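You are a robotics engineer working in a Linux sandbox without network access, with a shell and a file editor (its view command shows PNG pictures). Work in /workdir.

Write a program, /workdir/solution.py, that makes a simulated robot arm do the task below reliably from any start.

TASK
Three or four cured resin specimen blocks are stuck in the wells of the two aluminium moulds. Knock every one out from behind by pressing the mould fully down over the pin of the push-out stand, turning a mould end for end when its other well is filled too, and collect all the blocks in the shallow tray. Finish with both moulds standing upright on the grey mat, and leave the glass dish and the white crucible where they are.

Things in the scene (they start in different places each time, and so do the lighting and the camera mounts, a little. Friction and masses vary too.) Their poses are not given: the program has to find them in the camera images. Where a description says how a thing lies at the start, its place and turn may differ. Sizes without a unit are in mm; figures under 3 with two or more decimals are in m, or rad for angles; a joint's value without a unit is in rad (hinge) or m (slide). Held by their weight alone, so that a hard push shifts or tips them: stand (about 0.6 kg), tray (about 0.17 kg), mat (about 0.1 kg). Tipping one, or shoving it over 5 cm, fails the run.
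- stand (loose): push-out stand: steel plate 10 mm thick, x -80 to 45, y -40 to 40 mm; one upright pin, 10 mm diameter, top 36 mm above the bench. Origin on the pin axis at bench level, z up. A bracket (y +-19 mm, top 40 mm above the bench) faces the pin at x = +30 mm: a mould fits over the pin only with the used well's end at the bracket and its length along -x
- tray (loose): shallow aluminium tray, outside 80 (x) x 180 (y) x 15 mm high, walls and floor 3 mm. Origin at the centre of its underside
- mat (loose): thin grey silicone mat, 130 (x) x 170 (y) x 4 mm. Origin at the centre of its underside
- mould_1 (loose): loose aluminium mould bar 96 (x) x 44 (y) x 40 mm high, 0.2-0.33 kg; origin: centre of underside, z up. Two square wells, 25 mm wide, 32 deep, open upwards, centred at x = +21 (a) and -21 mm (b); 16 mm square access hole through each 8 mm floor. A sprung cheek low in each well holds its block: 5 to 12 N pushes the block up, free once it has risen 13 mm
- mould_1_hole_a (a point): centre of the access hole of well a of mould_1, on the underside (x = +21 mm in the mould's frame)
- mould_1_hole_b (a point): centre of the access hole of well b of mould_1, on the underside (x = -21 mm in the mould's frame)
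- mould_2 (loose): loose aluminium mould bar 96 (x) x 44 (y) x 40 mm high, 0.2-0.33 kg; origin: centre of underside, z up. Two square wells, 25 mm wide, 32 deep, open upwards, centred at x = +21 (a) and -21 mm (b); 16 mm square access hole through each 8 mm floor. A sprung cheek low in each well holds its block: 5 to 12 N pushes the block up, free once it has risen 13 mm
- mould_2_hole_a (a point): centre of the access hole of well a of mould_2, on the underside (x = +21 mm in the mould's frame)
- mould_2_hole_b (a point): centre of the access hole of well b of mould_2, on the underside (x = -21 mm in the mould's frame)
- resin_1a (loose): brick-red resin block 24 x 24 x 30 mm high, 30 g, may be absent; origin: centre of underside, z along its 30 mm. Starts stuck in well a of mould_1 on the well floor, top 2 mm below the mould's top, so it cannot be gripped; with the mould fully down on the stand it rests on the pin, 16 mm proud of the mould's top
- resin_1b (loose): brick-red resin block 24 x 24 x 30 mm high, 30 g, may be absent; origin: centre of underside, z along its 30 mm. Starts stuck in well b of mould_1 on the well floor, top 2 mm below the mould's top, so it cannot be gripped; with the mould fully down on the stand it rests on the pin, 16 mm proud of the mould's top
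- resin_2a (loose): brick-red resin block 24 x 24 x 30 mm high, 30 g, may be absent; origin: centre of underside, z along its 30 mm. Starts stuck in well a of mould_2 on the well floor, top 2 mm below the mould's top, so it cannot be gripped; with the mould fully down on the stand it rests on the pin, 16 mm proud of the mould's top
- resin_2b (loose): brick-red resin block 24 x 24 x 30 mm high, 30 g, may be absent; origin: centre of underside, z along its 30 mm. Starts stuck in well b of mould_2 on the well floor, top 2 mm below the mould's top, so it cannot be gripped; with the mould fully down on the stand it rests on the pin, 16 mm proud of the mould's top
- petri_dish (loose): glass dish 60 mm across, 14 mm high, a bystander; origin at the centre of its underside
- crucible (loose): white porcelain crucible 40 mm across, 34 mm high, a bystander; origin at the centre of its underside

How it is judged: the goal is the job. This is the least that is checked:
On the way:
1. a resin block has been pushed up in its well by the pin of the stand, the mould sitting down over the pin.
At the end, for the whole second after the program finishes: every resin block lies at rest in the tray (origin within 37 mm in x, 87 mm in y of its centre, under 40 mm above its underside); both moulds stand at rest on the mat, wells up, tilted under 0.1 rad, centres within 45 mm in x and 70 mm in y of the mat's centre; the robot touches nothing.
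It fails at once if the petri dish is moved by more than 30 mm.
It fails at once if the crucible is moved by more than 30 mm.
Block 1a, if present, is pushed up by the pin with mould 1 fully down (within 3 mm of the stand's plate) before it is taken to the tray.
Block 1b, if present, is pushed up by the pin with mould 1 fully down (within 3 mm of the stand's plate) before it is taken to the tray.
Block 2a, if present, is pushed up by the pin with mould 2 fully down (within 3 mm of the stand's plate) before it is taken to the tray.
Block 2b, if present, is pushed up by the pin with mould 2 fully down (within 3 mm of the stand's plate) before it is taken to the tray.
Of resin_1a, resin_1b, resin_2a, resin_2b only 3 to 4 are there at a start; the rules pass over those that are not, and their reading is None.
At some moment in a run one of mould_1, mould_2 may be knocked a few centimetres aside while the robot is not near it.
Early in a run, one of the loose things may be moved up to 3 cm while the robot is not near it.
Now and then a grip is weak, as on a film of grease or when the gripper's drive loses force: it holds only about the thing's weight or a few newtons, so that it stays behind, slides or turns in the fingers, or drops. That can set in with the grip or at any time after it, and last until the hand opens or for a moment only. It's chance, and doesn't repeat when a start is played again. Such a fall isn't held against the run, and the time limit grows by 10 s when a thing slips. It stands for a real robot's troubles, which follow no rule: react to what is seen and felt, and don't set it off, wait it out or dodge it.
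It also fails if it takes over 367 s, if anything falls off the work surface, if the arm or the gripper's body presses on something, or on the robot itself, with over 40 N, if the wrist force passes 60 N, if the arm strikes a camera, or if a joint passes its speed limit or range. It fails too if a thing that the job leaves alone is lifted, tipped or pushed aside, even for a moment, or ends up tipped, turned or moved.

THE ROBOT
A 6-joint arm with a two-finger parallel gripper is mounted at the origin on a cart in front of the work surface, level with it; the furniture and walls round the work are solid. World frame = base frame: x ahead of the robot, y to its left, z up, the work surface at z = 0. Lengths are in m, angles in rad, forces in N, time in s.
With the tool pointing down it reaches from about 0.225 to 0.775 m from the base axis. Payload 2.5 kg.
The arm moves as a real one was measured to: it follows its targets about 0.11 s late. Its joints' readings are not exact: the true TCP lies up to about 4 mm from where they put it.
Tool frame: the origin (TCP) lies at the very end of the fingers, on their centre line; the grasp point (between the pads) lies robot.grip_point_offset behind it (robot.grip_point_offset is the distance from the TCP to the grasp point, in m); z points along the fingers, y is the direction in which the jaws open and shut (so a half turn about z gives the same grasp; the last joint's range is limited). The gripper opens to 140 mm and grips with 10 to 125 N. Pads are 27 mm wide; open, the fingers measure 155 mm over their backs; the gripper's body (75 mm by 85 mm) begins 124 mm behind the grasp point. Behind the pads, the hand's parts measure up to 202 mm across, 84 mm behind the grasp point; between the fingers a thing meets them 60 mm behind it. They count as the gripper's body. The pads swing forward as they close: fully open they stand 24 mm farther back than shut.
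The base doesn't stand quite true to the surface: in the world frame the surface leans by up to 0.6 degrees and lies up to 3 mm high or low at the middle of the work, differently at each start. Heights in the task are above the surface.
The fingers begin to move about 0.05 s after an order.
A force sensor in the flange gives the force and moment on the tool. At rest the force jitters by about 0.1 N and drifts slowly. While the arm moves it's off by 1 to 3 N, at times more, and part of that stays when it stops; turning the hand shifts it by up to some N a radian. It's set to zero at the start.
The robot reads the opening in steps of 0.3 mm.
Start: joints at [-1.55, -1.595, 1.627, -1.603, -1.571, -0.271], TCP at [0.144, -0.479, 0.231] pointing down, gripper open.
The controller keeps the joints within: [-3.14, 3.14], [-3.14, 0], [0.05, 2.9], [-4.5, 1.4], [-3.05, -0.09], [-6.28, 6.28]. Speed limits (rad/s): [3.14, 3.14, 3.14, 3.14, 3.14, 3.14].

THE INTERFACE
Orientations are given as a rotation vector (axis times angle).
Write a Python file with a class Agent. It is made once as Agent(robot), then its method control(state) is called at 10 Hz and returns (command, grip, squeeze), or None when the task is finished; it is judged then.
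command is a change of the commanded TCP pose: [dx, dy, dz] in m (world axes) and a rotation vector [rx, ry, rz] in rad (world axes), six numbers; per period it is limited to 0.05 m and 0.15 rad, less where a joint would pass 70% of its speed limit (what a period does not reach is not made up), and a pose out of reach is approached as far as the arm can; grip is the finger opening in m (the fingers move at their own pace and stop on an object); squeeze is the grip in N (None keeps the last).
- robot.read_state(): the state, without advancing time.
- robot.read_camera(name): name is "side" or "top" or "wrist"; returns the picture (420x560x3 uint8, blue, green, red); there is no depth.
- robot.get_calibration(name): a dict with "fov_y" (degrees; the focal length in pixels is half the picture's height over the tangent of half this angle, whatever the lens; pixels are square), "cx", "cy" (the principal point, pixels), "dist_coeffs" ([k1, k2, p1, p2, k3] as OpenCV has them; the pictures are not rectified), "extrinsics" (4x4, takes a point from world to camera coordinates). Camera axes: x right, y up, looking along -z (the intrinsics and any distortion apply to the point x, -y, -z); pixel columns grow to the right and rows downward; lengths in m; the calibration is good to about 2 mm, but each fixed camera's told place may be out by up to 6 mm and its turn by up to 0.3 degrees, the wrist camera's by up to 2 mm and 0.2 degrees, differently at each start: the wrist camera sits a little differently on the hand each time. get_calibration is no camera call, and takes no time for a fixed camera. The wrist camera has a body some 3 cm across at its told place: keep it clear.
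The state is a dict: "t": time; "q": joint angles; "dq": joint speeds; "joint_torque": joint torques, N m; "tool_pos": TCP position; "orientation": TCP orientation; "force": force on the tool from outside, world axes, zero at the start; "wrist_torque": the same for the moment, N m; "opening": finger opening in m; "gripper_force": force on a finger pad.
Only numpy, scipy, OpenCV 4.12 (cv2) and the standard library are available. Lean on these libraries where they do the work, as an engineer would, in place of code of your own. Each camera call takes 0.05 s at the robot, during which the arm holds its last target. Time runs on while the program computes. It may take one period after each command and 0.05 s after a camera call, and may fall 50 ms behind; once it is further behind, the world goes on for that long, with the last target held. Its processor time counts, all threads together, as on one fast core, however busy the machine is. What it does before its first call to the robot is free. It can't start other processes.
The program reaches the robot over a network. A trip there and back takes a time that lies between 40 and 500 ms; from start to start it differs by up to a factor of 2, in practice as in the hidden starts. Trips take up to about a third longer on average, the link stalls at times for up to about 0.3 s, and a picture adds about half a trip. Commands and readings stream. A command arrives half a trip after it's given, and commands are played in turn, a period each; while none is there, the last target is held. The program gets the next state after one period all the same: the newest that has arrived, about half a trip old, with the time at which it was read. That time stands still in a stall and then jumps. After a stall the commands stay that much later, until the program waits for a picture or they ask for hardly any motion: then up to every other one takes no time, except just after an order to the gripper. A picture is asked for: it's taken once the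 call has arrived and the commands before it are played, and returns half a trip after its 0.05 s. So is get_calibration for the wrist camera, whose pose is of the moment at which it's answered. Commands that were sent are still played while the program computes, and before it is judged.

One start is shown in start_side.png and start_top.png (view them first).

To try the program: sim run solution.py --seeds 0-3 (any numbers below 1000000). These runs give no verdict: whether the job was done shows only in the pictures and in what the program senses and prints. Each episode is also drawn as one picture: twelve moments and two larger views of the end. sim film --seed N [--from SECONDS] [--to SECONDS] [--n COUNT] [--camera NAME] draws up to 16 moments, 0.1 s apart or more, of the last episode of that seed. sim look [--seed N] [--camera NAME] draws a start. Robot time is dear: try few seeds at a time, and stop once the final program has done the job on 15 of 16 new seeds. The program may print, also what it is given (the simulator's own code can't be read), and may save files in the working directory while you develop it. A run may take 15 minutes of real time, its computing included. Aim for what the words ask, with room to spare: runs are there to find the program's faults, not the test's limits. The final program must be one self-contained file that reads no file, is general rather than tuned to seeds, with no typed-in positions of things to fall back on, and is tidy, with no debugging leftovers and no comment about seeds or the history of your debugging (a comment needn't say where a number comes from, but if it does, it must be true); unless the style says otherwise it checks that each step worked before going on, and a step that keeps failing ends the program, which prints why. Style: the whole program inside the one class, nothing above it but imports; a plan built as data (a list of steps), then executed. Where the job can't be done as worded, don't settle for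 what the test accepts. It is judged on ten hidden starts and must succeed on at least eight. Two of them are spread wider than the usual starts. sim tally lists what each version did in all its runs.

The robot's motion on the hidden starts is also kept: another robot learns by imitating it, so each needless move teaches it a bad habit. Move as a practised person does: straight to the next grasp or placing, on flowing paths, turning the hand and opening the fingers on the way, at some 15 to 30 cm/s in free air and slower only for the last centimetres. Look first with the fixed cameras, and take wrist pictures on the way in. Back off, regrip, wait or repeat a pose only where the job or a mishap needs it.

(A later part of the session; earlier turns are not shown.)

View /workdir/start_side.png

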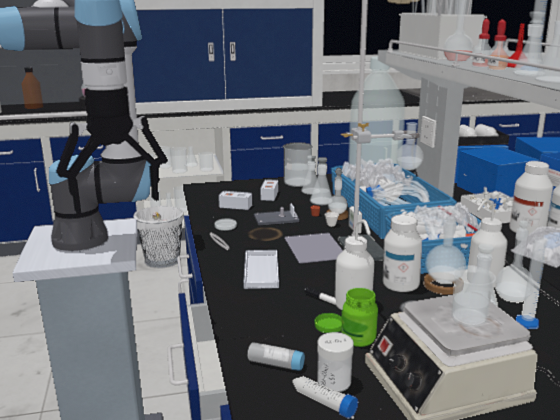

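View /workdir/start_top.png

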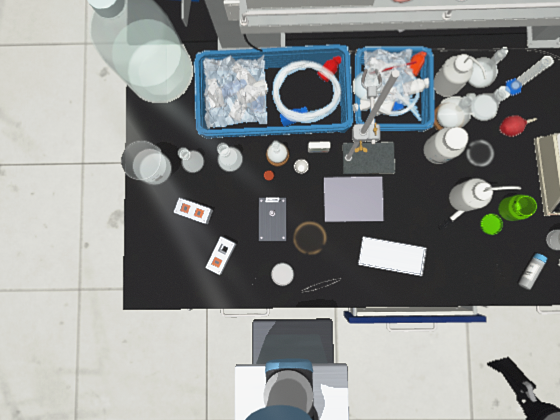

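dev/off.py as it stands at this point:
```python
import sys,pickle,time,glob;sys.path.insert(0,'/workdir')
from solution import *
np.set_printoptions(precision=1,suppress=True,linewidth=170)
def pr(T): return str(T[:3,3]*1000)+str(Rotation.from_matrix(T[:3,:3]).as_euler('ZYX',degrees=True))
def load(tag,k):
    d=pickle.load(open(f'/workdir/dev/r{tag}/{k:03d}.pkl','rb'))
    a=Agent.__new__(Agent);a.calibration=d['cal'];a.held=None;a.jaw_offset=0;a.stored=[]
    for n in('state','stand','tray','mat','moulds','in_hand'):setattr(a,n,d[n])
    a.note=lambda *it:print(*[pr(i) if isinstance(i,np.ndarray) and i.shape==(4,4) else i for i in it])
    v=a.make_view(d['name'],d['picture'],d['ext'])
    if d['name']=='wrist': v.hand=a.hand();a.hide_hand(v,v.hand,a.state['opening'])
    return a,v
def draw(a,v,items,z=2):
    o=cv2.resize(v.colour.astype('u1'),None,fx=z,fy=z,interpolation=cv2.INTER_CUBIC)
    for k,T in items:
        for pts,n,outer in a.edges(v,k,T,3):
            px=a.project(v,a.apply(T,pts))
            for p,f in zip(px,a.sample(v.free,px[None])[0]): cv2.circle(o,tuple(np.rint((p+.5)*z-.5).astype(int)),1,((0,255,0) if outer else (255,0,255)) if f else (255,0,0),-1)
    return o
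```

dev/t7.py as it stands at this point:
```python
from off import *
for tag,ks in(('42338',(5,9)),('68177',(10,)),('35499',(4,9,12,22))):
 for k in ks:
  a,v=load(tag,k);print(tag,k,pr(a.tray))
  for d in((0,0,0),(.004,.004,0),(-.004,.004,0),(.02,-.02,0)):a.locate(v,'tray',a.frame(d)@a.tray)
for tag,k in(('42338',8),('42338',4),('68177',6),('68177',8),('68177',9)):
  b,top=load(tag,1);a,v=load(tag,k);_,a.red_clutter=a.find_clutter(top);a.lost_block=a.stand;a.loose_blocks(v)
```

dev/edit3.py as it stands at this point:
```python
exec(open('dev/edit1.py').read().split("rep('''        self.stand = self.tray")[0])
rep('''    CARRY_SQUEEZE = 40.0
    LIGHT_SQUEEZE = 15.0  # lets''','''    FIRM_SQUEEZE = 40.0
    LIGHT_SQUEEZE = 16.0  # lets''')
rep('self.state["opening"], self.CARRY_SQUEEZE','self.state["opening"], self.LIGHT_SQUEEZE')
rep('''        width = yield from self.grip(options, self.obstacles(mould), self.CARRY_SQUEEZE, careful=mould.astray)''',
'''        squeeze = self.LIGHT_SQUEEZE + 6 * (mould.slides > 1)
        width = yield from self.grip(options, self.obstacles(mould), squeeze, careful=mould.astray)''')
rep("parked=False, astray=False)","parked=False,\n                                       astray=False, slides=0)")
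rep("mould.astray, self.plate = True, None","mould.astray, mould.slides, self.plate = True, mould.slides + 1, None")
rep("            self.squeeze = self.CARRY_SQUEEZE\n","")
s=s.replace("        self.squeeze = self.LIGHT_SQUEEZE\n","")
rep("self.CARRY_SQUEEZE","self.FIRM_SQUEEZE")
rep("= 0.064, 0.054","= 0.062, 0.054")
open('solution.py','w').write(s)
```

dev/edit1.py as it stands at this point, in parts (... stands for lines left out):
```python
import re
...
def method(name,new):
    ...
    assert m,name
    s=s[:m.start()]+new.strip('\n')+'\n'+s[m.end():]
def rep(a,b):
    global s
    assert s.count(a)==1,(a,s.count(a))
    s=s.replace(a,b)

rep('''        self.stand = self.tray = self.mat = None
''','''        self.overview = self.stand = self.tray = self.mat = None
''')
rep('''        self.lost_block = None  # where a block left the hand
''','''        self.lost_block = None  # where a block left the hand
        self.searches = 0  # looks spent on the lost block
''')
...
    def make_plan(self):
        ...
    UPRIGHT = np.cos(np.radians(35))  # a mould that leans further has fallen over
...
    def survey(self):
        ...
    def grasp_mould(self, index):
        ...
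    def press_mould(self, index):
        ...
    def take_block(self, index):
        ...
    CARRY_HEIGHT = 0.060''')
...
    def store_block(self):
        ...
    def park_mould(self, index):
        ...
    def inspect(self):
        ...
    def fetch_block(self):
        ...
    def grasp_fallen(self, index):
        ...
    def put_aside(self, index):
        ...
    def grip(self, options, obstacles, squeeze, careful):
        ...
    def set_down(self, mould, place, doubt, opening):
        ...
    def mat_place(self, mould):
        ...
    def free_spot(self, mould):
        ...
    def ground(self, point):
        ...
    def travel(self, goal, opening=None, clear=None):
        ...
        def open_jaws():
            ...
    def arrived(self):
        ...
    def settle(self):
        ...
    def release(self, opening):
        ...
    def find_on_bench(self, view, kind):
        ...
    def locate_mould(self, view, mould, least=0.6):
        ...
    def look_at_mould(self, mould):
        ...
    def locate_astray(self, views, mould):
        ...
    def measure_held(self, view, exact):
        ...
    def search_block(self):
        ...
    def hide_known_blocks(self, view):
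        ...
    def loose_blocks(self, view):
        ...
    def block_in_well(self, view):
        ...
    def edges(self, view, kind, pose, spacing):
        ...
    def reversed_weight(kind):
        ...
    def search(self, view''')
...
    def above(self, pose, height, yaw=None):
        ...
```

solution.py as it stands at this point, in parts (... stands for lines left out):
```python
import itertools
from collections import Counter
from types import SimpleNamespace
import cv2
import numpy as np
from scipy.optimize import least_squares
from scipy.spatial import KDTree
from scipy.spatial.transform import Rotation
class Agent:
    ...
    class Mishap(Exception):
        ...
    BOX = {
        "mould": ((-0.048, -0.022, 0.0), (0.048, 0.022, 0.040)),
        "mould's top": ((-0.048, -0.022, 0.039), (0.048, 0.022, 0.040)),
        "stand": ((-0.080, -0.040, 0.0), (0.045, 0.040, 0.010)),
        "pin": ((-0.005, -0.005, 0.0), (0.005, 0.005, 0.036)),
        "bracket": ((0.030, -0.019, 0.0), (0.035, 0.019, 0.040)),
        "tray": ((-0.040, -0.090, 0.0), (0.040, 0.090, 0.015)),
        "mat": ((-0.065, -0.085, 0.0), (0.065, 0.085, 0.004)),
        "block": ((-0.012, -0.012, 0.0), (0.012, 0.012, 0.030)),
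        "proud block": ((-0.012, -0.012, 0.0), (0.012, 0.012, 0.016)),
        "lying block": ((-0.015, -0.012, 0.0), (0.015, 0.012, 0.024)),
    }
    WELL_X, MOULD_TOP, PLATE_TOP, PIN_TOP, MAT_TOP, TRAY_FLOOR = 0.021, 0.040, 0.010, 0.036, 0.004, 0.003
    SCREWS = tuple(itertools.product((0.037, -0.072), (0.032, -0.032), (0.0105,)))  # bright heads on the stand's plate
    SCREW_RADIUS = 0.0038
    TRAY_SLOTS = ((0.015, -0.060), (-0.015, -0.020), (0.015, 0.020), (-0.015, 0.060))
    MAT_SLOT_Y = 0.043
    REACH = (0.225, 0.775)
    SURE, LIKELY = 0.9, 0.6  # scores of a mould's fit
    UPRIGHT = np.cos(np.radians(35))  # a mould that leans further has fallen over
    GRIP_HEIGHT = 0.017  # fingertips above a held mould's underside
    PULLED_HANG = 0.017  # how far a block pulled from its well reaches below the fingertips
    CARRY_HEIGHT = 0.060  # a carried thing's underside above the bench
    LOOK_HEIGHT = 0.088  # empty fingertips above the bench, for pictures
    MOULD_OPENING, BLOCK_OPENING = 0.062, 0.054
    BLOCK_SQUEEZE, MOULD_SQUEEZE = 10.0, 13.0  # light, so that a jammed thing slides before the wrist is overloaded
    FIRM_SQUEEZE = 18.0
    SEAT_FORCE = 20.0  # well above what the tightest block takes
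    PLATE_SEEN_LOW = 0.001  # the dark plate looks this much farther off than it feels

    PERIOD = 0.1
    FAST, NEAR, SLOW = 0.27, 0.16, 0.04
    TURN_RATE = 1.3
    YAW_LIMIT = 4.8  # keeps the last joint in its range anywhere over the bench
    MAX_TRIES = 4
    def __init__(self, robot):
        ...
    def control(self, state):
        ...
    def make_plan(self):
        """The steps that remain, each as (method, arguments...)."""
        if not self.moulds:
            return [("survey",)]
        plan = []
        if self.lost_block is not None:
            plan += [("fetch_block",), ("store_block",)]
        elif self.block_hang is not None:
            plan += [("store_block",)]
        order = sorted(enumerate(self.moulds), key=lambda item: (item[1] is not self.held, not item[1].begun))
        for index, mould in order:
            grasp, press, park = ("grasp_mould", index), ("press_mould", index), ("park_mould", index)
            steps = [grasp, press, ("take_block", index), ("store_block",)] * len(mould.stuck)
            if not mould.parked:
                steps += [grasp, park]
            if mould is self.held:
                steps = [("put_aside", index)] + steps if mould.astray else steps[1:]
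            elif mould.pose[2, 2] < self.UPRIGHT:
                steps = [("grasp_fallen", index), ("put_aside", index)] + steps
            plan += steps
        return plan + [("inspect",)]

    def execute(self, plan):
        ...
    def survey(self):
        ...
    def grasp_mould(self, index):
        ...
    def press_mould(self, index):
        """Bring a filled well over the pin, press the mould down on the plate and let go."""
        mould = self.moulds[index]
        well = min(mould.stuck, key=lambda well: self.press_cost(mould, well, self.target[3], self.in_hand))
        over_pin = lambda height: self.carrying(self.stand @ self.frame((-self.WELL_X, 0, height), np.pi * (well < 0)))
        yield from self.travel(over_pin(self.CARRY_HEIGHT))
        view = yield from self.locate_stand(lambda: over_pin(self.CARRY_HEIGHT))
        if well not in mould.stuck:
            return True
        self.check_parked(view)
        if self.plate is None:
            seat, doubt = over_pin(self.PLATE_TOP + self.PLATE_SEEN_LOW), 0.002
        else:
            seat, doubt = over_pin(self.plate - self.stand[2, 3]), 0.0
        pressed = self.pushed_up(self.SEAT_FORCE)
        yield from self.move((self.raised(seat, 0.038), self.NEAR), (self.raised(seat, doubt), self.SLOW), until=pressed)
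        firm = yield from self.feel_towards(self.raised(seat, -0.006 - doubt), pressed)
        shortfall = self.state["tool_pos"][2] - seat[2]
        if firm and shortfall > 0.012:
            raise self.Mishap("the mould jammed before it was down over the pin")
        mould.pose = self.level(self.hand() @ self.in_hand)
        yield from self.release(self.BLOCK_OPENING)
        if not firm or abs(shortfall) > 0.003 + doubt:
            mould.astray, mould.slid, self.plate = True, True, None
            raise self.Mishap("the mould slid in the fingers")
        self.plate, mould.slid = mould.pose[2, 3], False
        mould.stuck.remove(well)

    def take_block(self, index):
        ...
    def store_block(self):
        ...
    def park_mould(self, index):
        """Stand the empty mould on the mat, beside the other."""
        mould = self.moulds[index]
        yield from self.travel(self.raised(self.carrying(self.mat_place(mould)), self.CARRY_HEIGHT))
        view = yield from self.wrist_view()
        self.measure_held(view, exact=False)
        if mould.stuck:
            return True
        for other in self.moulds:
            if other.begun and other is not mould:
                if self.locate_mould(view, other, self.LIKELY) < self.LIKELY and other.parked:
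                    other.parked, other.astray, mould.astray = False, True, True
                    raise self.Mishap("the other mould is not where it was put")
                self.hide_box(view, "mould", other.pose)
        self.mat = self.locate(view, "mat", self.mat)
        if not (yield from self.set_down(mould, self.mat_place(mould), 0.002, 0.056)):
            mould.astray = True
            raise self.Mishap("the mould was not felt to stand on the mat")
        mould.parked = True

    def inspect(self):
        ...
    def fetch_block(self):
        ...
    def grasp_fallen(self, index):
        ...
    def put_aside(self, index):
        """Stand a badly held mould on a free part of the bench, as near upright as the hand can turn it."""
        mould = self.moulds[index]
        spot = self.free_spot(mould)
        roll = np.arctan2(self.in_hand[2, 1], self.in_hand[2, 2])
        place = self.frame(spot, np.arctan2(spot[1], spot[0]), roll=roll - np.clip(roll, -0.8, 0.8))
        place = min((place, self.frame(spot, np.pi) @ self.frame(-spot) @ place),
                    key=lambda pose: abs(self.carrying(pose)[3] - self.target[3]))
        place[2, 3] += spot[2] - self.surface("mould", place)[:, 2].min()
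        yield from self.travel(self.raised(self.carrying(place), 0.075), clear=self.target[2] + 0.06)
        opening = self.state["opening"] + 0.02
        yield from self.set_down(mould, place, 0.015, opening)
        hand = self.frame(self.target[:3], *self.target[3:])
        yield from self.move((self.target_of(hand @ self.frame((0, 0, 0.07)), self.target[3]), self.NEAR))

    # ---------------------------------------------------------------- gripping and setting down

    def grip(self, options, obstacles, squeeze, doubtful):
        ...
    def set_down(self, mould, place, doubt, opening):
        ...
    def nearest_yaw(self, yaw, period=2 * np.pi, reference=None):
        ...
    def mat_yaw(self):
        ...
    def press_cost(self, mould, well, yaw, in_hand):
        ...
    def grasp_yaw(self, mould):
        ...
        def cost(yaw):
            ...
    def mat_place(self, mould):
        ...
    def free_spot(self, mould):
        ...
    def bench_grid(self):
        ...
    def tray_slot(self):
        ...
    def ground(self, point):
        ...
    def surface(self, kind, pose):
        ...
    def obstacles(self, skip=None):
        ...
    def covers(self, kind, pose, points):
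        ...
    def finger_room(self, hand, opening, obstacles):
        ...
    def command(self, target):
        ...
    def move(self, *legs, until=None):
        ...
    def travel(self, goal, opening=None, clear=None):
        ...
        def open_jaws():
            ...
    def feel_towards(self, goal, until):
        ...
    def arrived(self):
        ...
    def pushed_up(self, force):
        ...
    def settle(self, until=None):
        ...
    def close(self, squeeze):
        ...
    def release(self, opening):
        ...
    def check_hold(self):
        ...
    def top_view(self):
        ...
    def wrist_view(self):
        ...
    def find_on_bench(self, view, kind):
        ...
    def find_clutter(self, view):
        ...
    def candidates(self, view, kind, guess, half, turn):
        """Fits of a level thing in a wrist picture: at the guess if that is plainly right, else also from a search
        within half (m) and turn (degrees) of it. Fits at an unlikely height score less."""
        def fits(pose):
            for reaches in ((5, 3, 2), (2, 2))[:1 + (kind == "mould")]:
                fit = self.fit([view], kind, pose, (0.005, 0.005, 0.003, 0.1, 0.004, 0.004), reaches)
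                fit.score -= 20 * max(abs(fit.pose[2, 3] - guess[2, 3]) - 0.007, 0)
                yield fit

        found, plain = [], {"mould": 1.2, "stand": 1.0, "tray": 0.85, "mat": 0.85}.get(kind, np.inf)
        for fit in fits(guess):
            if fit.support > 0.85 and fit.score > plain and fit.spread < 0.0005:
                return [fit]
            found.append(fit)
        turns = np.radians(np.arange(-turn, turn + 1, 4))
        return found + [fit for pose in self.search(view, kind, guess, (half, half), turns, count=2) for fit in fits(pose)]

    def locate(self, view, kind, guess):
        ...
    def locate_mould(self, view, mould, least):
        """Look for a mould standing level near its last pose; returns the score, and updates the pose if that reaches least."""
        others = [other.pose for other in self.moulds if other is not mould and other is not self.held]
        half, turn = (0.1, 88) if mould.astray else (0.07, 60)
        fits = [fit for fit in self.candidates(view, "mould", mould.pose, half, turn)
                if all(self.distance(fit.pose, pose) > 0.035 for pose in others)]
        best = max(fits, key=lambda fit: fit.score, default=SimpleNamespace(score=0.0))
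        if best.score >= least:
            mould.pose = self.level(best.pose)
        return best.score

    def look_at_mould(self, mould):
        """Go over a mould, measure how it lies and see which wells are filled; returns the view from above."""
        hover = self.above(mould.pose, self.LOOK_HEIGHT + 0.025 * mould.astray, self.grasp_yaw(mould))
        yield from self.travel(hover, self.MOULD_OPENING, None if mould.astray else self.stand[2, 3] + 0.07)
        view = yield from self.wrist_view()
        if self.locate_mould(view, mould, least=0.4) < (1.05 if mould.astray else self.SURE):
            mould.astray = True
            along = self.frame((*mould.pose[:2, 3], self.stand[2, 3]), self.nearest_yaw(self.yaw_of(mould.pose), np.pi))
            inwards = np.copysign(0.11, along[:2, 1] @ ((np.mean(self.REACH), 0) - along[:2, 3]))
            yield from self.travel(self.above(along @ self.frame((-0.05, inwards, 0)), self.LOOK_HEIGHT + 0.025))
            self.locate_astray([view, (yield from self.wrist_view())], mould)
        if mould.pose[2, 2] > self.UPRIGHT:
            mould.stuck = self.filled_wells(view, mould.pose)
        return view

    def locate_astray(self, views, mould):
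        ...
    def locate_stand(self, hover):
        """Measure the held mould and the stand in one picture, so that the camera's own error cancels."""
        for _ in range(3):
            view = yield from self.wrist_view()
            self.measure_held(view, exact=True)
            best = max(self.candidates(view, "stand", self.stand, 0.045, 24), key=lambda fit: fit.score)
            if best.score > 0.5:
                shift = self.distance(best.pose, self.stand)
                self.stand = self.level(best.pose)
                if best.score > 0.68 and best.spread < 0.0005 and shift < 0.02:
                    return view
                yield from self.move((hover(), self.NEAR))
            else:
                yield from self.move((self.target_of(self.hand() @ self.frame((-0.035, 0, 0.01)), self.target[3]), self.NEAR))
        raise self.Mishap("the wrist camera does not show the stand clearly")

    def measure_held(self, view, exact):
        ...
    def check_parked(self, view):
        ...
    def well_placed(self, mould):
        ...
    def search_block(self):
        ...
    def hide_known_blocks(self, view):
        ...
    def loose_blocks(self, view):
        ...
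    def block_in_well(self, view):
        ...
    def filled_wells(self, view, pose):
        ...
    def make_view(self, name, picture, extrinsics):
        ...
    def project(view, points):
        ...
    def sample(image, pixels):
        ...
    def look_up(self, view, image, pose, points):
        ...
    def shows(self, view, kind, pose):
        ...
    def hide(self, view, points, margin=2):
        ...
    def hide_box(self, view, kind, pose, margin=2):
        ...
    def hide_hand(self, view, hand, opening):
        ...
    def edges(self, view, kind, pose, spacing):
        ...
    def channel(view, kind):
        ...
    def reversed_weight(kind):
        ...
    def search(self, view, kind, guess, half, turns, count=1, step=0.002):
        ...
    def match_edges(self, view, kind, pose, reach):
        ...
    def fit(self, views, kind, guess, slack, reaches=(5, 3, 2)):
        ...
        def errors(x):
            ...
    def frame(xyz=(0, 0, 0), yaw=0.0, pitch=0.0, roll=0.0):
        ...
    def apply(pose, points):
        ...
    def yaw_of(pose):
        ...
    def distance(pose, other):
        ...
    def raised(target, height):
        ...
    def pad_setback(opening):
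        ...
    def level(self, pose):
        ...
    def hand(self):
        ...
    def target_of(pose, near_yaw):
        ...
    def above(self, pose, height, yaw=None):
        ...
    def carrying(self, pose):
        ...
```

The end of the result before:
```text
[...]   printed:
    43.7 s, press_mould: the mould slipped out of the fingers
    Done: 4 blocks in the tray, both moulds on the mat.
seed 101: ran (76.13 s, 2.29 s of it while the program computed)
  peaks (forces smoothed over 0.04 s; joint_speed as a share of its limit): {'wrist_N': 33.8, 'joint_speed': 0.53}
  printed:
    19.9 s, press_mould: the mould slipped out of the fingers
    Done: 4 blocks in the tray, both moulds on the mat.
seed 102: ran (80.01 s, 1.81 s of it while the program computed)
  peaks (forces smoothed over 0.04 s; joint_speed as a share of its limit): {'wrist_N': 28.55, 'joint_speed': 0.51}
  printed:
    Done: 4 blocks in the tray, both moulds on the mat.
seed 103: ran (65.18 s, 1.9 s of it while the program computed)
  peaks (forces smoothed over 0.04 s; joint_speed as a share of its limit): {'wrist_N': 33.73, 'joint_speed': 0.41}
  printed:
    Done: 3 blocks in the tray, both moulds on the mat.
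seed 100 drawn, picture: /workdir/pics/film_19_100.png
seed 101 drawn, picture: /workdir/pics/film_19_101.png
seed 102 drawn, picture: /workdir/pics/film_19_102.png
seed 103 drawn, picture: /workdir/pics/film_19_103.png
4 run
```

```bash
cd /workdir; cat > dev/ends.py <<'E'
import cv2,numpy as np,sys,glob,os
o=[]
for s in sys.argv[1:]:
    f=max(glob.glob(f'pics/film_*_{s}.png'),key=os.path.getmtime);im=cv2.imread(f)[675:]
    t=np.hstack([im[:360,60:600],cv2.resize(im[110:350,700:1120],(630,360),interpolation=cv2.INTER_CUBIC)]);t=(255*(t/255.)**.75).astype('u1');cv2.putText(t,s,(5,25),0,.8,(0,255,255),2);o.append(t)
if len(o)%2:o.append(0*o[0])
cv2.imwrite('m.png',cv2.resize(np.vstack([np.hstack(o[i:i+2]) for i in range(0,len(o),2)]),None,fx=.85,fy=.85,interpolation=cv2.INTER_AREA))
E
python3 dev/ends.py 100 101 102 103; sim film --seed 101 --from 18 --to 25.5 --n 16 --camera wrist
```

View /workdir/m.png

```text
picture: /workdir/pics/part_1_101.png
```

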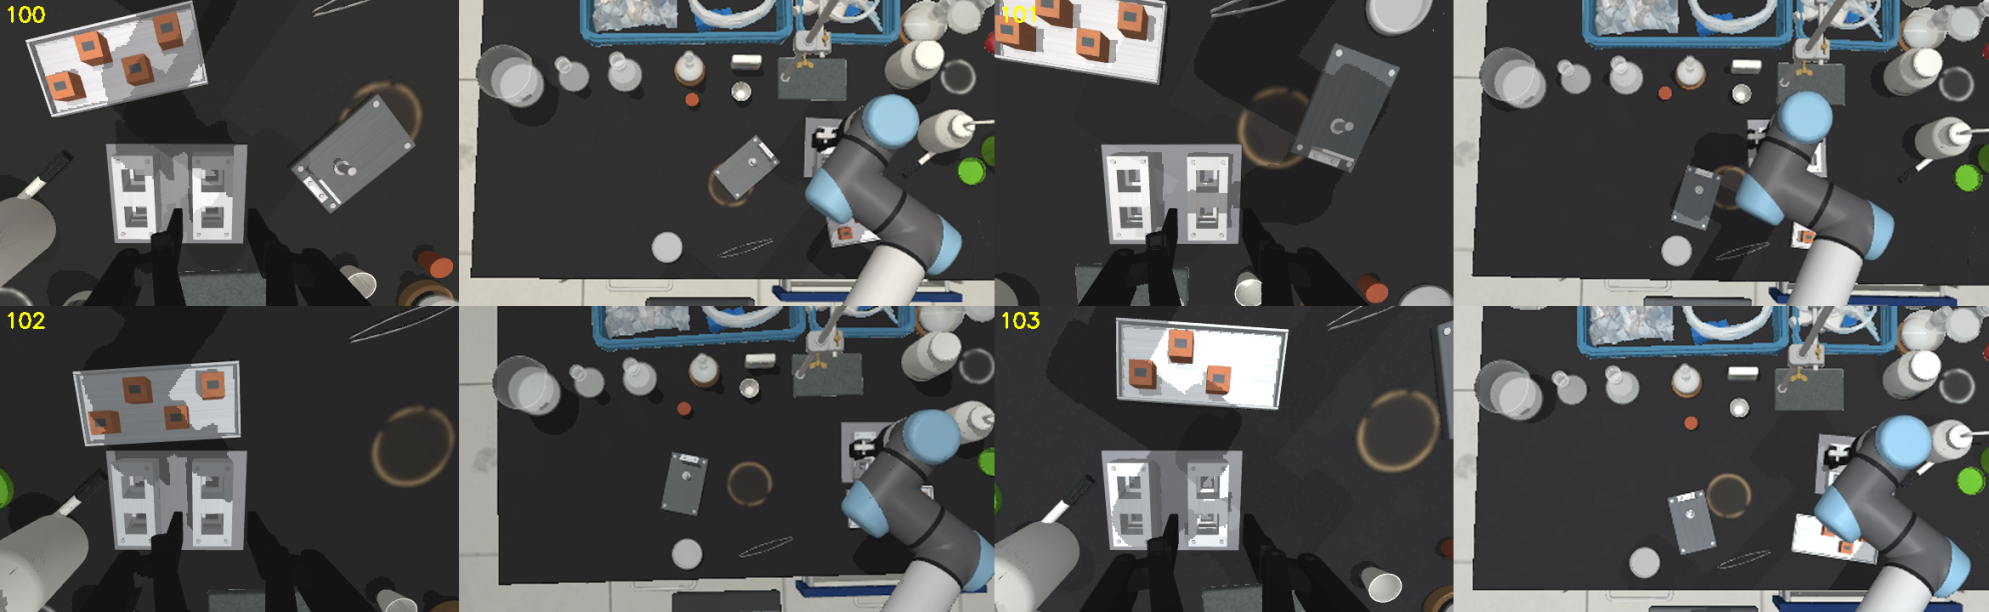

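```bash
cd /workdir; sim run solution.py --seeds 104-109; python3 dev/ends.py 104 105 106 107 108 109
```

View /workdir/m.png

```text
seed 104: ran (82.38 s, 2.16 s of it while the program computed)
  peaks (forces smoothed over 0.04 s; joint_speed as a share of its limit): {'wrist_N': 46.76, 'joint_speed': 0.53}
  printed:
    10.3 s, press_mould: the mould slid in the fingers
    Done: 4 blocks in the tray, both moulds on the mat.
seed 105: ran (87.88 s, 4.79 s of it while the program computed)
  peaks (forces smoothed over 0.04 s; joint_speed as a share of its limit): {'wrist_N': 32.04, 'joint_speed': 0.48}
  printed:
    Done: 4 blocks in the tray, both moulds on the mat.
seed 106: stopped at 87.99 s: the force at the wrist passed 60 N (87.99 s, 1.5 s of it while the program computed)
  peaks (forces smoothed over 0.04 s; joint_speed as a share of its limit): {'wrist_N': 60.59, 'joint_speed': 0.51}
  printed:
    73.4 s, park_mould: the other mould is not where it was put
seed 107: ran (77.11 s, 2.08 s of it while the program computed)
  peaks (forces smoothed over 0.04 s; joint_speed as a share of its limit): {'wrist_N': 28.94, 'joint_speed': 0.52}
  printed:
    47.5 s, store_block: the block slipped out of the fingers
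    Done: 4 blocks in the tray, both moulds on the mat.
seed 108: ran (67.1 s, 4.36 s of it while the program computed)
  peaks (forces smoothed over 0.04 s; joint_speed as a share of its limit): {'wrist_N': 28.19, 'joint_speed': 0.5}
  printed:
    Done: 3 blocks in the tray, both moulds on the mat.
seed 109: ran (76.53 s, 1.95 s of it while the program computed)
  peaks (forces smoothed over 0.04 s; joint_speed as a share of its limit): {'wrist_N': 27.43, 'joint_speed': 0.53}
  printed:
    Done: 4 blocks in the tray, both moulds on the mat.
seed 104 drawn, picture: /workdir/pics/film_25_104.png
seed 105 drawn, picture: /workdir/pics/film_25_105.png
seed 106 drawn, picture: /workdir/pics/film_25_106.png
seed 107 drawn, picture: /workdir/pics/film_25_107.png
seed 108 drawn, picture: /workdir/pics/film_25_108.png
seed 109 drawn, picture: /workdir/pics/film_25_109.png
6 run
```

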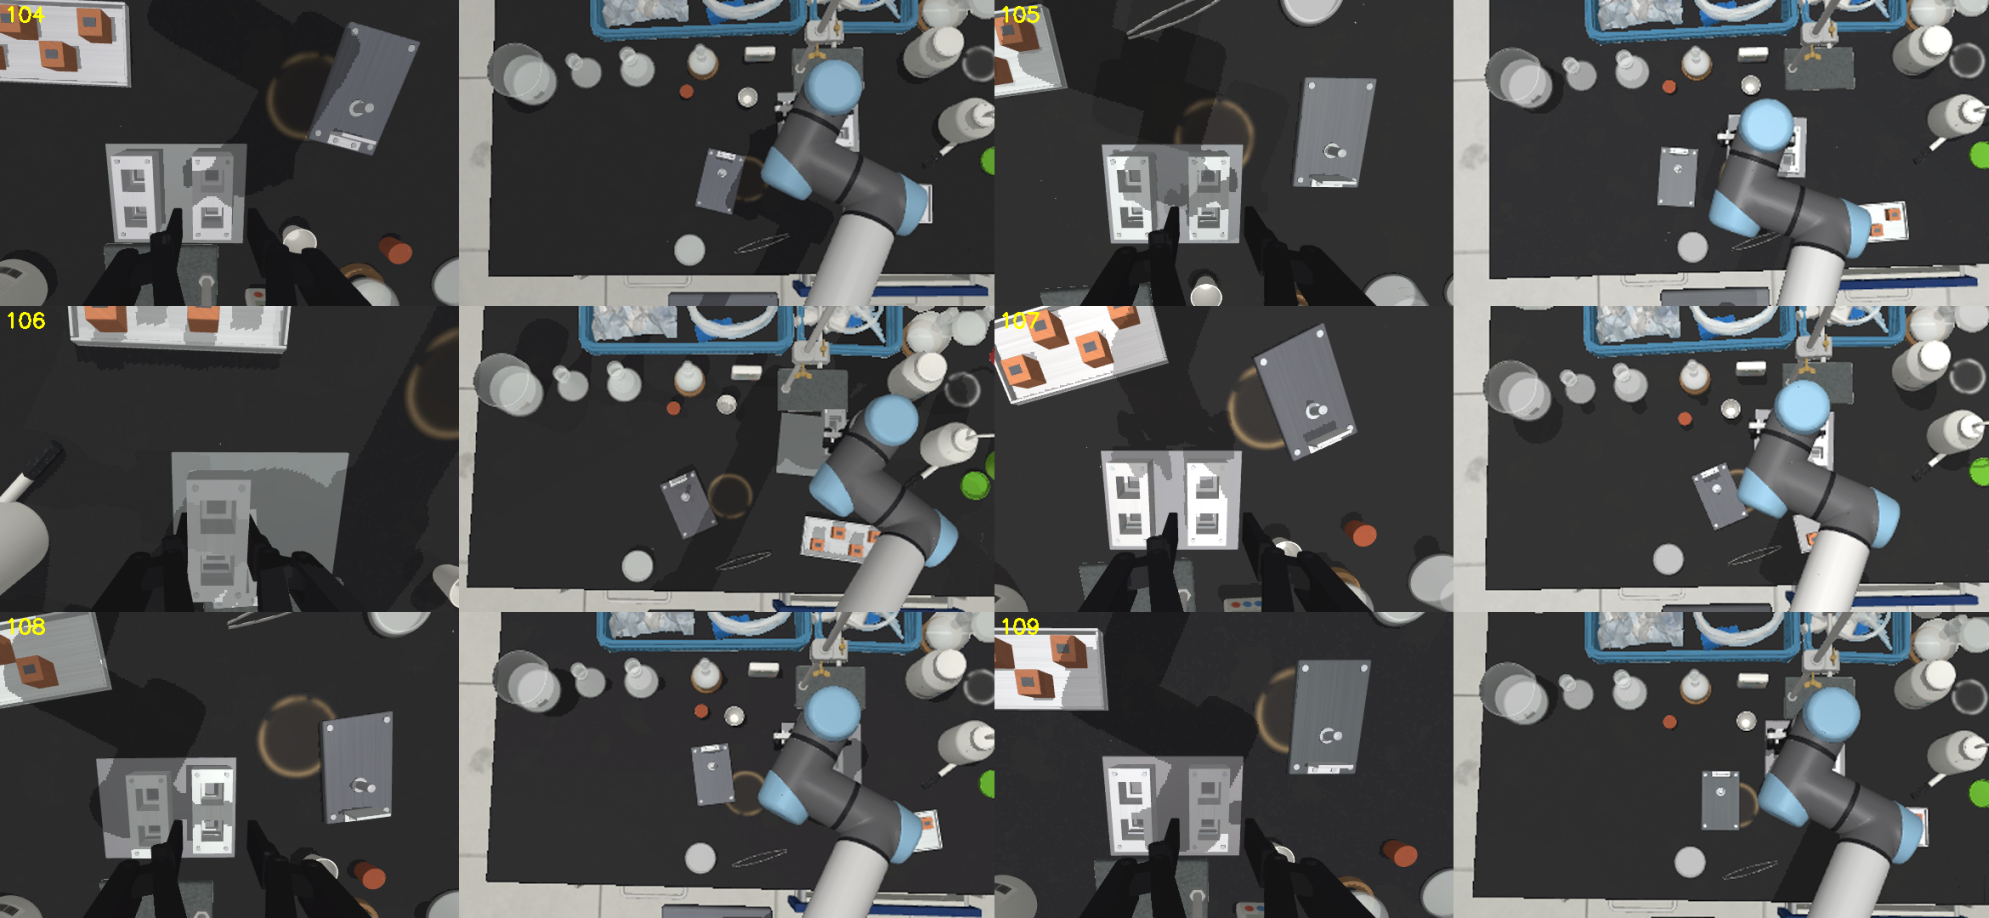

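```bash
cd /workdir; cat >> dev/wrap.py <<'E'
    def candidates(s, view, kind, *a):
        r = super().candidates(view, kind, *a); b=max(r,key=lambda f:f.score); s.note(kind,b.support,b.score,b.spread,b.pose); return r
    def measure_held(s, view, exact):
        super().measure_held(view, exact); s.note('held', s.in_hand, s.held.stuck)
    def locate_astray(s, v, m):
        super().locate_astray(v, m); s.note('astray', m.pose)
    def feel_towards(s, goal, until):
        z=s.target[2]; r = yield from super().feel_towards(goal, until); s.note('felt', r, 'from',z*1e3,'goal',goal[2]*1e3,'at',s.state['tool_pos'][2]*1e3); return r
    def make_plan(s):
        p=super().make_plan(); s.note('next',p[0]); return p
E
cat solution.py dev/wrap.py > dev/run.py; sim run dev/run.py --seeds 106 | tail -n +30; cat > dev/cut.py <<'E'
    def take_block(s,i):
        s.program=iter(()); np.save(f'/workdir/dev/r{s.tag}/trace.npy', np.array(s.tr)); yield None
E
cat dev/cut.py >> dev/run.py; sim run dev/run.py --seeds 104
```

```text
      51.7 #12 tray 0.932 0.932 0.000148 [ 419.  -303.5   -4.8][-6.9 -0.   0. ]
      53.0 #12 next ('grasp_mould', 1)
      55.3 #13 mould 1 1.52 0.000273 [488.4  23.9   6.8][25.1 -0.1 -0. ]
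      56.5 #13 next ('press_mould', 1)
      60.1 #14 held [ -0.2  -0.  -17.3][179.9  -0.5   0. ] [-1]
      60.1 #14 stand 0.819 0.931 0.000268 [504.3  33.   -5.1][25.3  0.  -0. ]
      62.1 #14 felt True from 23.7 goal 17.7 at 23.4
      65.6 #15 tray 0.913 0.913 0.000185 [ 419.6 -303.    -5.7][-7.  0.  0.]
      66.8 #15 next ('grasp_mould', 1)
      70.0 #16 mould 0.876 1.36 0.000298 [486.1  23.7   6.2][-154.8    0.1    0. ]
      71.3 #16 next ('park_mould', 1)
      73.4 #17 held [ -0.    0.  -17.2][-0.   0.2  0. ] []
      73.4 #17 mould 0.631 0.547 0.000834 [ 656.2 -298.    -1.5][175.3  -0.    0. ]
    73.4 s, park_mould: the other mould is not where it was put
      73.4 #17 next ('put_aside', 1)
      79.7 #17 felt True from 27.1 goal -7.93 at 14.4
      81.9 #18 mould 1 1.42 0.000348 [489.8 289.   -2.5][-149.3    0.    -0. ]
      83.3 #18 next ('park_mould', 1)
      86.4 #19 held [ -0.3   0.  -17.1][-0.1  0.2  0. ] []
      86.4 #19 mould 0.86 0.825 0.0006 [ 606.6 -191.    -1.2][175.1  -0.   -0. ]
      86.4 #19 mat 1 1 0.000598 [ 618.7 -247.6   -5.4][-4.8 -0.   0. ]
      87.8 #19 felt True from 19.2 goal 8.7 at 52.5
seed 106 drawn, picture: /workdir/pics/film_26_106.png
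1 run
seed 104: ran (11.89 s, 1.01 s of it while the program computed)
  peaks (forces smoothed over 0.04 s; joint_speed as a share of its limit): {'wrist_N': 25.64, 'joint_speed': 0.53}
  printed:
    tag 26344
      0.2 #1 next ('grasp_mould', 0)
      5.0 #2 mould 1 1.43 0.000374 [524.  194.   -2.4][-89.   0.   0.]
      6.3 #2 next ('press_mould', 0)
      8.5 #3 held [  0.6   0.5 -20.2][ 0.   0.1 -0. ] [1, -1]
      8.5 #3 stand 0.982 1.09 0.000206 [518.1  -7.7  -5.8][-13.5   0.    0. ]
      10.1 #3 felt True from 27.4 goal 17.4 at 28.4
seed 104 drawn, picture: /workdir/pics/film_27_104.png
1 run
```

```bash
cd /workdir; ls -dt dev/r* | head -3; T=$(ls -dt dev/r[0-9]* | sed -n 2p | tr -dc 0-9); cat > dev/t7.py <<E
from off import *
o=[]
for k,T in((16,None),(17,((.6562,-.298,-.0015),3.06)),(19,((.6066,-.191,-.0012),3.056))):
  a,v=load('$T',k);o.append(draw(a,v,[('mould',a.frame(*T))] if T else [],3)[300:1150,250:1250])
a,v=load('26344',3);a.held=a.moulds[0];print(pr(a.in_hand));a.measure_held(v,True);print(pr(a.in_hand));o.append(draw(a,v,[('mould',v.hand@a.in_hand)],5)[750:1600,1000:2000])
cv2.imwrite('m.png',np.vstack([np.hstack(o[:2]),np.hstack(o[2:])]))
E
python3 dev/t7.py
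```

View /workdir/m.png

```text
dev/r26344
dev/run.py
dev/r82660
[  0.   0. -17.][0. 0. 0.]
[  0.6   0.5 -20.2][ 0.   0.1 -0. ]
```

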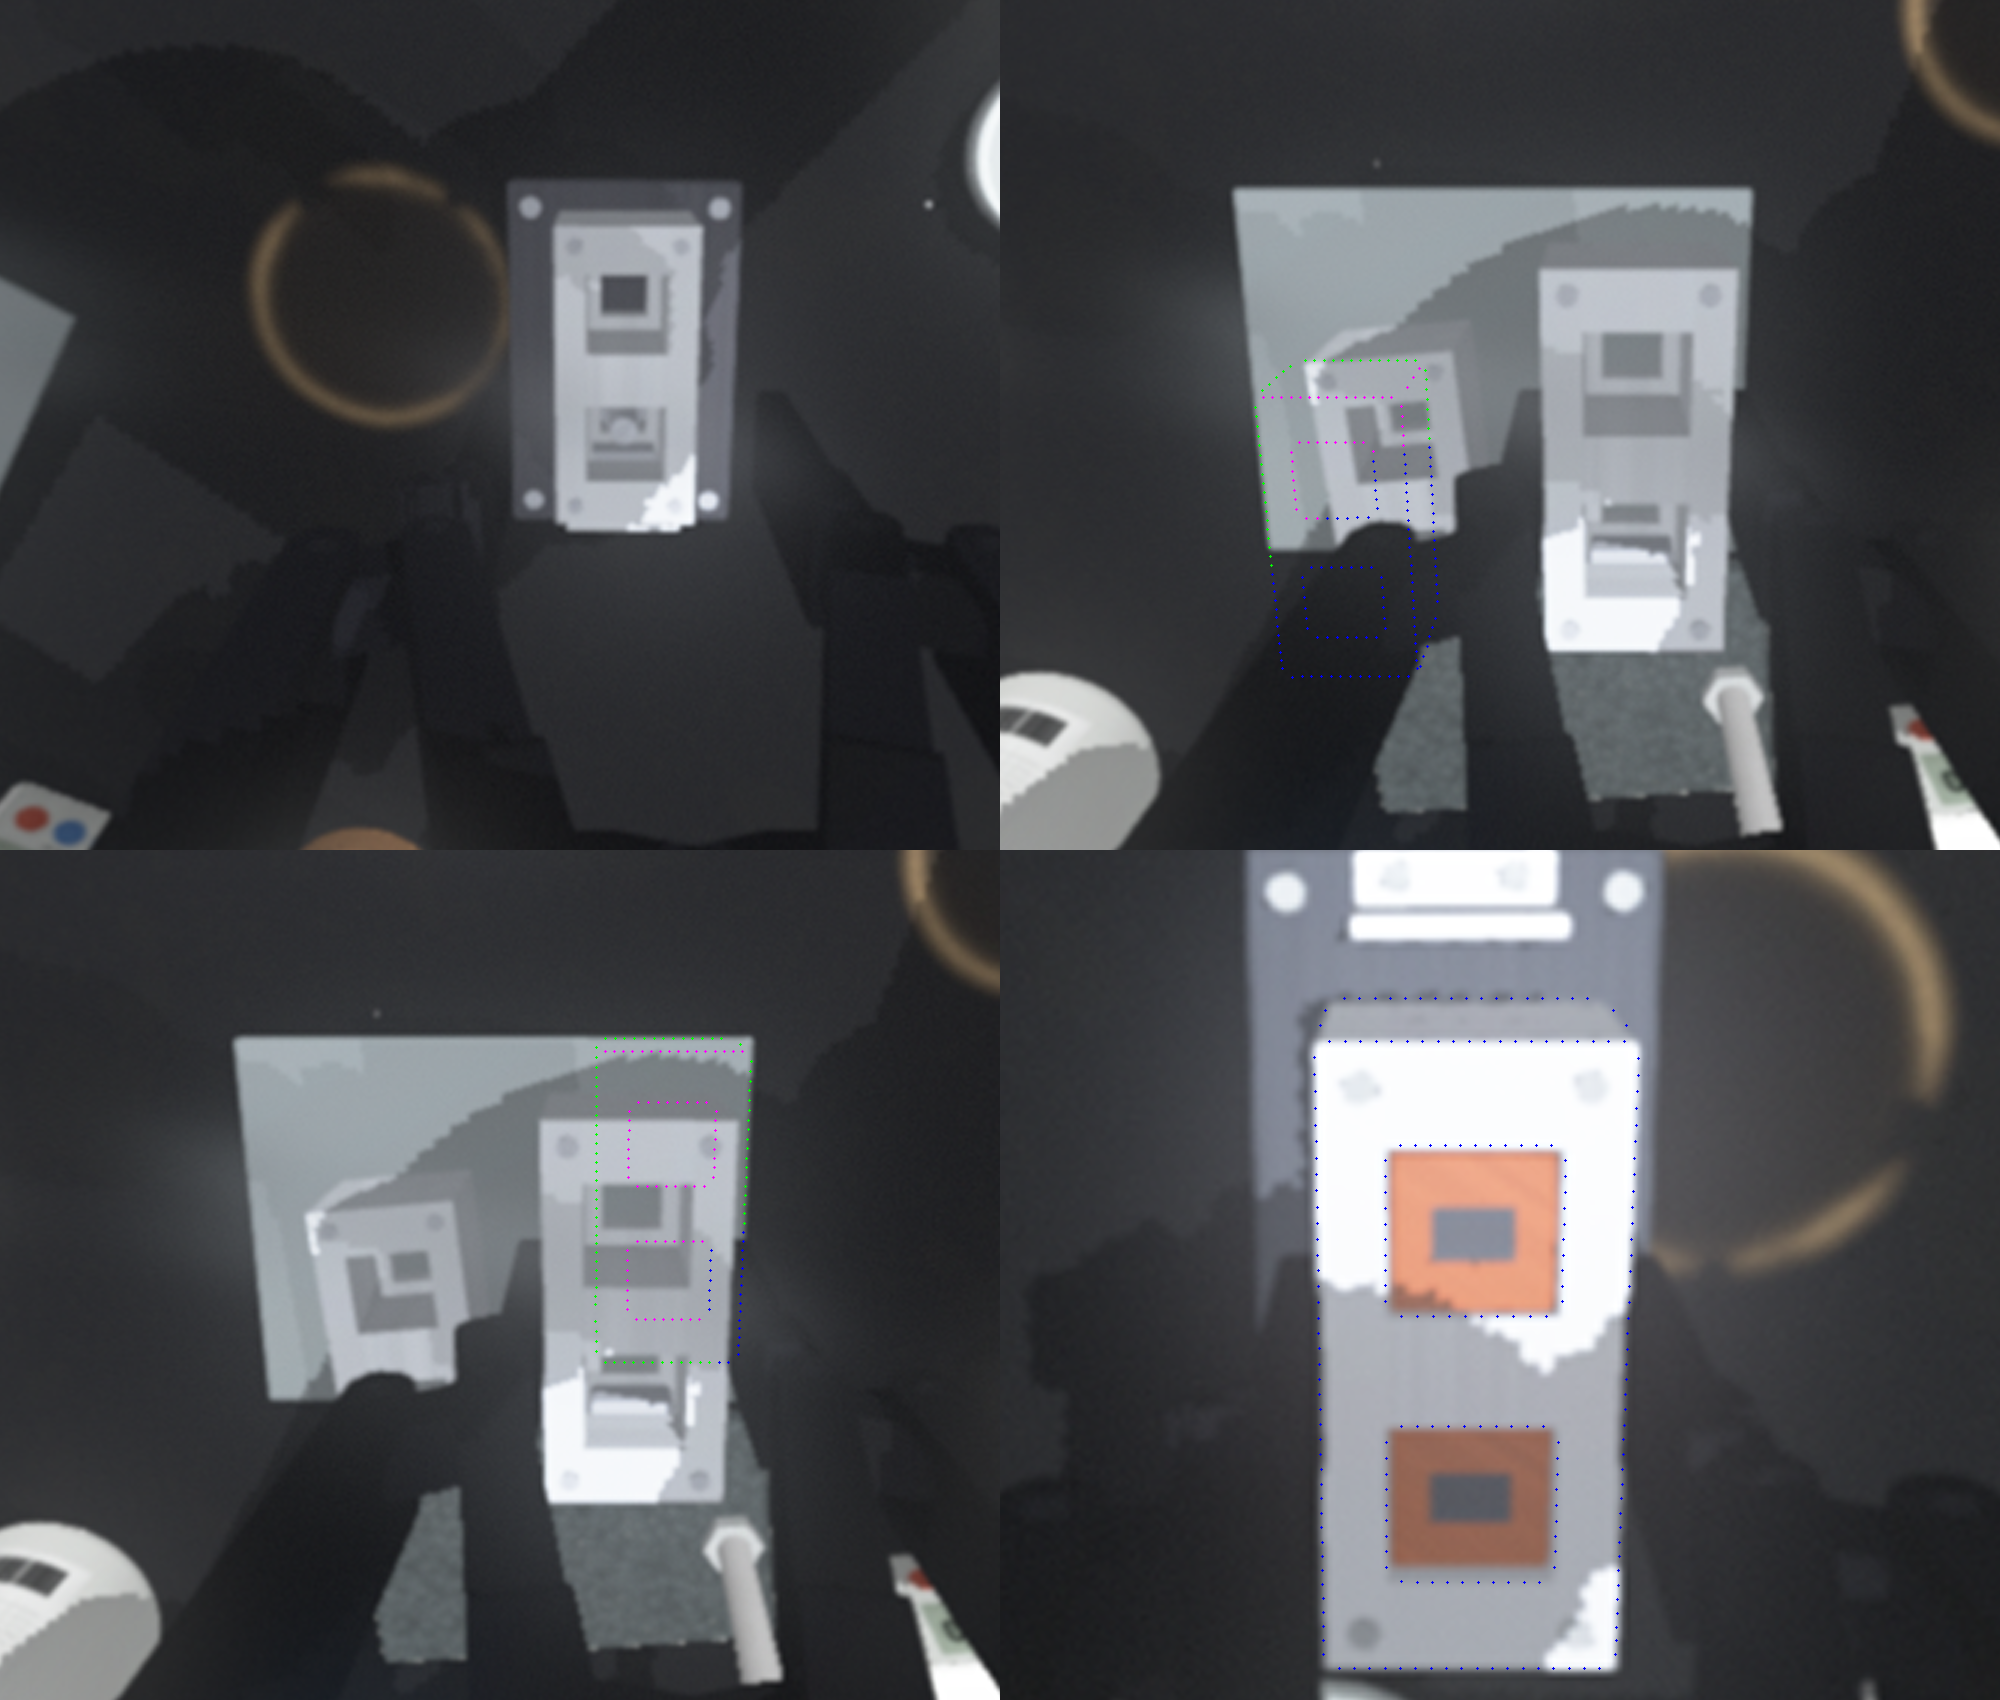

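```bash
cd /workdir; cat > dev/edit11.py <<'E'
exec(open('dev/edit1.py').read().split("rep('''        self.stand = self.tray")[0])
rep('''of it. Fits at an unlikely height score less."""''','''of it. Fits at an unlikely height score less, as do moulds without wells."""''')
rep('''                fit.score -= 20 *''','''                if kind == "mould" and fit.score < fit.support + 0.08:
                    fit.score /= 2
                fit.score -= 20 *''')
rep('''        return found + [fit for pose in self.search(view, kind, guess, (half, half), turns, count=2) for fit in fits(pose)]''',
'''        poses = self.search(view, kind, guess, (half, half), turns, count=6 if kind == "mould" else 2)
        return found + [fit for pose in poses for fit in fits(pose)]''')
rep("least=0.4) <","least=0.25) <")
rep('''        order = sorted(enumerate(self.moulds), key=lambda item: (item[1] is not self.held, not item[1].begun))
        for index, mould in order:''','''        urgency = lambda mould: (mould is self.held, mould.astray, mould.begun)
        for index, mould in sorted(enumerate(self.moulds), key=lambda item: urgency(item[1]), reverse=True):''')
rep('''            if other.begun and other is not mould:
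                if self.locate_mould(view, other, self.LIKELY) < self.LIKELY and other.parked:
                    other.parked, other.astray, mould.astray = False, True, True
                    raise self.Mishap("the other mould is not where it was put")
''','''            if other is not mould and (other.parked or self.covers("mat", self.mat, other.pose[:3, 3])):
                if self.locate_mould(view, other, self.LIKELY) < self.LIKELY:
                    other.parked, other.astray, mould.astray = False, True, True
                    raise self.Mishap("the other mould is not where it was last seen")
''')
rep('''        yield from self.set_down(mould, place, 0.015, opening)
''','''        firm = yield from self.set_down(mould, place, 0.015, opening)
        mould.astray = not firm or abs(roll) > 0.3
''')
rep('''self.target[3]), self.NEAR))

    # ---------------------------------------------------------------- gripping''','''self.target[3]), self.NEAR))
        return True

    # ---------------------------------------------------------------- gripping''')
rep("PLATE_SEEN_LOW = 0.001  # the dark plate looks this much","PLATE_SEEN_LOW = 0.002  # the dark plate looks about this much")
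rep("self.PLATE_SEEN_LOW), 0.002","self.PLATE_SEEN_LOW), 0.003")
rep('''"""Look for a mould standing level near its last pose; returns the score, and updates the pose if that reaches least."""''','''"""Look for a level mould near its last pose; returns the score, and takes the pose if that reaches least."""''')
open('solution.py','w').write(s)
E
python3 dev/edit11.py; awk 'length>124{print NR": "$0}' solution.py; cat > dev/t10.py <<'E'
from off import *
import os
a,v=load('82660',17);a.held=a.moulds[1];a.measure_held(v,False);t=time.time()
for f in a.candidates(v,'mould',a.moulds[0].pose,.07,60):print(round(f.support,2),round(f.score,2),pr(f.pose))
print(time.time()-t)
# every saved picture: parked moulds and the mould under the hand, searched from knocked-aside guesses
rng=np.random.default_rng(0)
for d in('82660','38849','42338','68177'):
  for k in range(2,35):
    try:a,v=load(d,k)
    except Exception:continue
    held=a.state['opening']<.046 and a.state['opening']>.04
    if held:
        a.held=min(a.moulds,key=lambda m:(m.parked,not m.begun))
        try:a.measure_held(v,False)
        except Exception:continue
    for m in a.moulds:
        if m is a.held or a.distance(m.pose,v.hand)>.12:continue
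        s0=a.locate_mould(v,m,.6);p0=m.pose;out=[]
        for i in range(3):
            an=rng.uniform(0,6.28);m.pose=a.frame((.045*np.cos(an),.045*np.sin(an),0))@p0@a.frame(yaw=rng.uniform(-.4,.4))
            s=a.locate_mould(v,m,.6);out.append('%.2f/%.0f'%(s,1000*a.distance(m.pose,p0)))
        m.pose=p0;print(d,k,'held' if held else '    ','%.2f'%s0,out)
E
python3 dev/t10.py
```

```text
304:         width = yield from self.grip(options, np.concatenate([self.obstacles(), self.clutter]), self.BLOCK_SQUEEZE, doubtful)
691:         for pitch, roll in np.radians(((0, 0), (0, 90), (16, 0), (-16, 0), (0, 22), (0, -22), (0, 45), (16, 90), (-16, 90))):
725:                 yield from self.move((self.target_of(self.hand() @ self.frame((-0.035, 0, 0.01)), self.target[3]), self.NEAR))
820:         grid = np.array([(x, y, self.MOULD_TOP) for x in np.linspace(-0.009, 0.009, 7) for y in np.linspace(-0.009, 0.009, 7)])
994:         merit = peak * worth * np.minimum(contrast, 0.15 if kind == "mould" else 0.4) * np.exp(-0.5 * (offsets / reach) ** 2)
0.53 0.16 [ 605.9 -293.8   -1.6][175.1   0.    0. ]
0.0 0.0 [ 607.2 -290.    -1.1][175.1   0.    0. ]
0.63 0.18 [ 598.2 -293.3   -2. ][175.1   0.   -0. ]
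0.63 0.18 [ 598.2 -293.4   -2. ][175.1   0.   -0. ]
0.63 0.27 [ 656.2 -298.    -1.5][175.3  -0.    0. ]
0.62 0.26 [ 654.8 -298.1   -1.9][175.1   0.    0. ]
0.69 0.33 [ 656.2 -276.5   -1.4][-179.5    0.    -0. ]
0.44 0.22 [ 651.8 -276.3   -1.3][-179.1   -0.    -0. ]
0.55 0.25 [ 671.8 -299.1   -1. ][175.4   0.    0. ]
0.46 0.19 [ 666.2 -299.1   -1.6][174.9  -0.    0. ]
0.56 0.26 [ 644.9 -297.2   -1.7][175.1   0.    0. ]
0.56 0.25 [ 644.4 -297.1   -1.6][175.1  -0.    0. ]
0.57 0.26 [ 672.3 -298.8   -1.3][176.1   0.   -0. ]
0.33 0.14 [ 677.  -299.3   -0.6][175.4  -0.   -0. ]
0.18440032005310059
82660 2      1.53 ['1.53/0', '1.53/0', '1.53/0']
82660 5      1.49 ['1.50/0', '1.49/0', '1.49/0']
82660 8      1.49 ['1.49/0', '1.49/0', '1.49/0']
82660 10      1.50 ['1.50/0', '1.50/0', '1.50/0']
82660 13      1.52 ['1.52/0', '0.85/5', '1.52/0']
82660 16      1.36 ['1.36/0', '1.36/0', '1.36/0']
82660 17 held 0.33 ['0.23/45', '0.93/41', '0.19/45']
82660 18      1.42 ['1.42/0', '1.42/0', '1.42/0']
38849 2      1.35 ['1.32/0', '1.32/0', '1.32/0']
38849 6      1.12 ['1.11/0', '1.11/0', '1.11/0']
38849 10      1.39 ['1.39/0', '1.39/0', '1.39/0']
38849 12      1.27 ['1.28/0', '1.27/0', '1.27/0']
38849 16      1.22 ['1.19/0', '1.20/0', '1.21/0']
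38849 20      1.31 ['0.83/5', '1.31/0', '0.41/45']
38849 21 held 0.94 ['0.71/14', '0.95/0', '0.75/4']
38849 22      1.11 ['0.89/5', '1.10/0', '1.10/0']
38849 22      1.31 ['1.32/0', '1.31/0', '0.48/45']
42338 2      1.36 ['1.37/0', '1.38/0', '1.37/0']
42338 4      0.37 ['0.38/45', '0.37/45', '0.38/45']
42338 5      0.56 ['0.57/45', '0.53/45', '0.55/45']
42338 8      1.34 ['1.33/0', '1.34/0', '1.33/0']
42338 9      0.56 ['0.55/45', '0.24/45', '0.56/45']
42338 10      0.36 ['0.35/45', '0.31/45', '0.36/45']
42338 11      0.41 ['0.38/45', '0.40/45', '0.38/45']
42338 12      0.80 ['0.73/7', '0.73/7', '0.73/1']
42338 13      0.25 ['0.25/45', '0.24/45', '0.13/45']
42338 14      0.21 ['0.19/45', '0.18/45', '0.14/45']
42338 15      1.26 ['1.24/0', '1.25/0', '1.24/0']
42338 18      1.07 ['1.07/0', '1.07/0', '1.07/0']
42338 19      1.22 ['1.27/0', '1.29/0', '1.28/0']
42338 21      1.48 ['1.47/0', '1.47/0', '1.47/0']
42338 22      0.89 ['1.40/16', '1.39/16', '1.39/16']
42338 23      1.42 ['1.42/0', '1.42/0', '1.42/0']
42338 29      1.35 ['0.45/45', '1.35/0', '1.35/0']
42338 32      1.40 ['1.40/0', '1.40/0', '1.40/0']
42338 33 held 1.29 ['0.75/2', '0.56/45', '0.75/2']
42338 34      1.27 ['1.26/0', '1.26/0', '1.25/0']
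42338 34      1.41 ['1.41/0', '1.41/0', '1.05/6']
68177 2      1.30 ['1.28/0', '1.27/0', '1.26/0']
68177 3      1.28 ['1.28/0', '1.28/0', '1.28/0']
68177 4      1.28 ['1.28/0', '1.29/0', '1.29/0']
68177 6      1.45 ['1.45/0', '1.45/0', '1.44/0']
68177 7      0.97 ['0.97/0', '0.98/0', '0.97/0']
68177 11      1.32 ['1.32/0', '1.32/0', '1.31/0']
68177 12      0.28 ['0.59/45', '0.15/45', '1.61/145']
68177 13      0.24 ['0.19/45', '0.37/45', '0.36/45']
68177 14      0.27 ['0.15/45', '0.33/45', '0.19/45']
68177 15      0.25 ['0.43/45', '0.43/45', '0.51/45']
68177 16      0.28 ['0.14/45', '0.59/45', '0.16/45']
68177 17      0.24 ['1.23/146', '0.42/45', '0.19/45']
68177 18      0.18 ['0.30/45', '0.51/45', '0.16/45']
68177 19      0.25 ['0.19/45', '0.46/45', '0.27/45']
68177 20      0.32 ['0.14/45', '0.14/45', '0.14/45']
68177 21      0.25 ['0.60/154', '0.19/45', '0.42/45']
```

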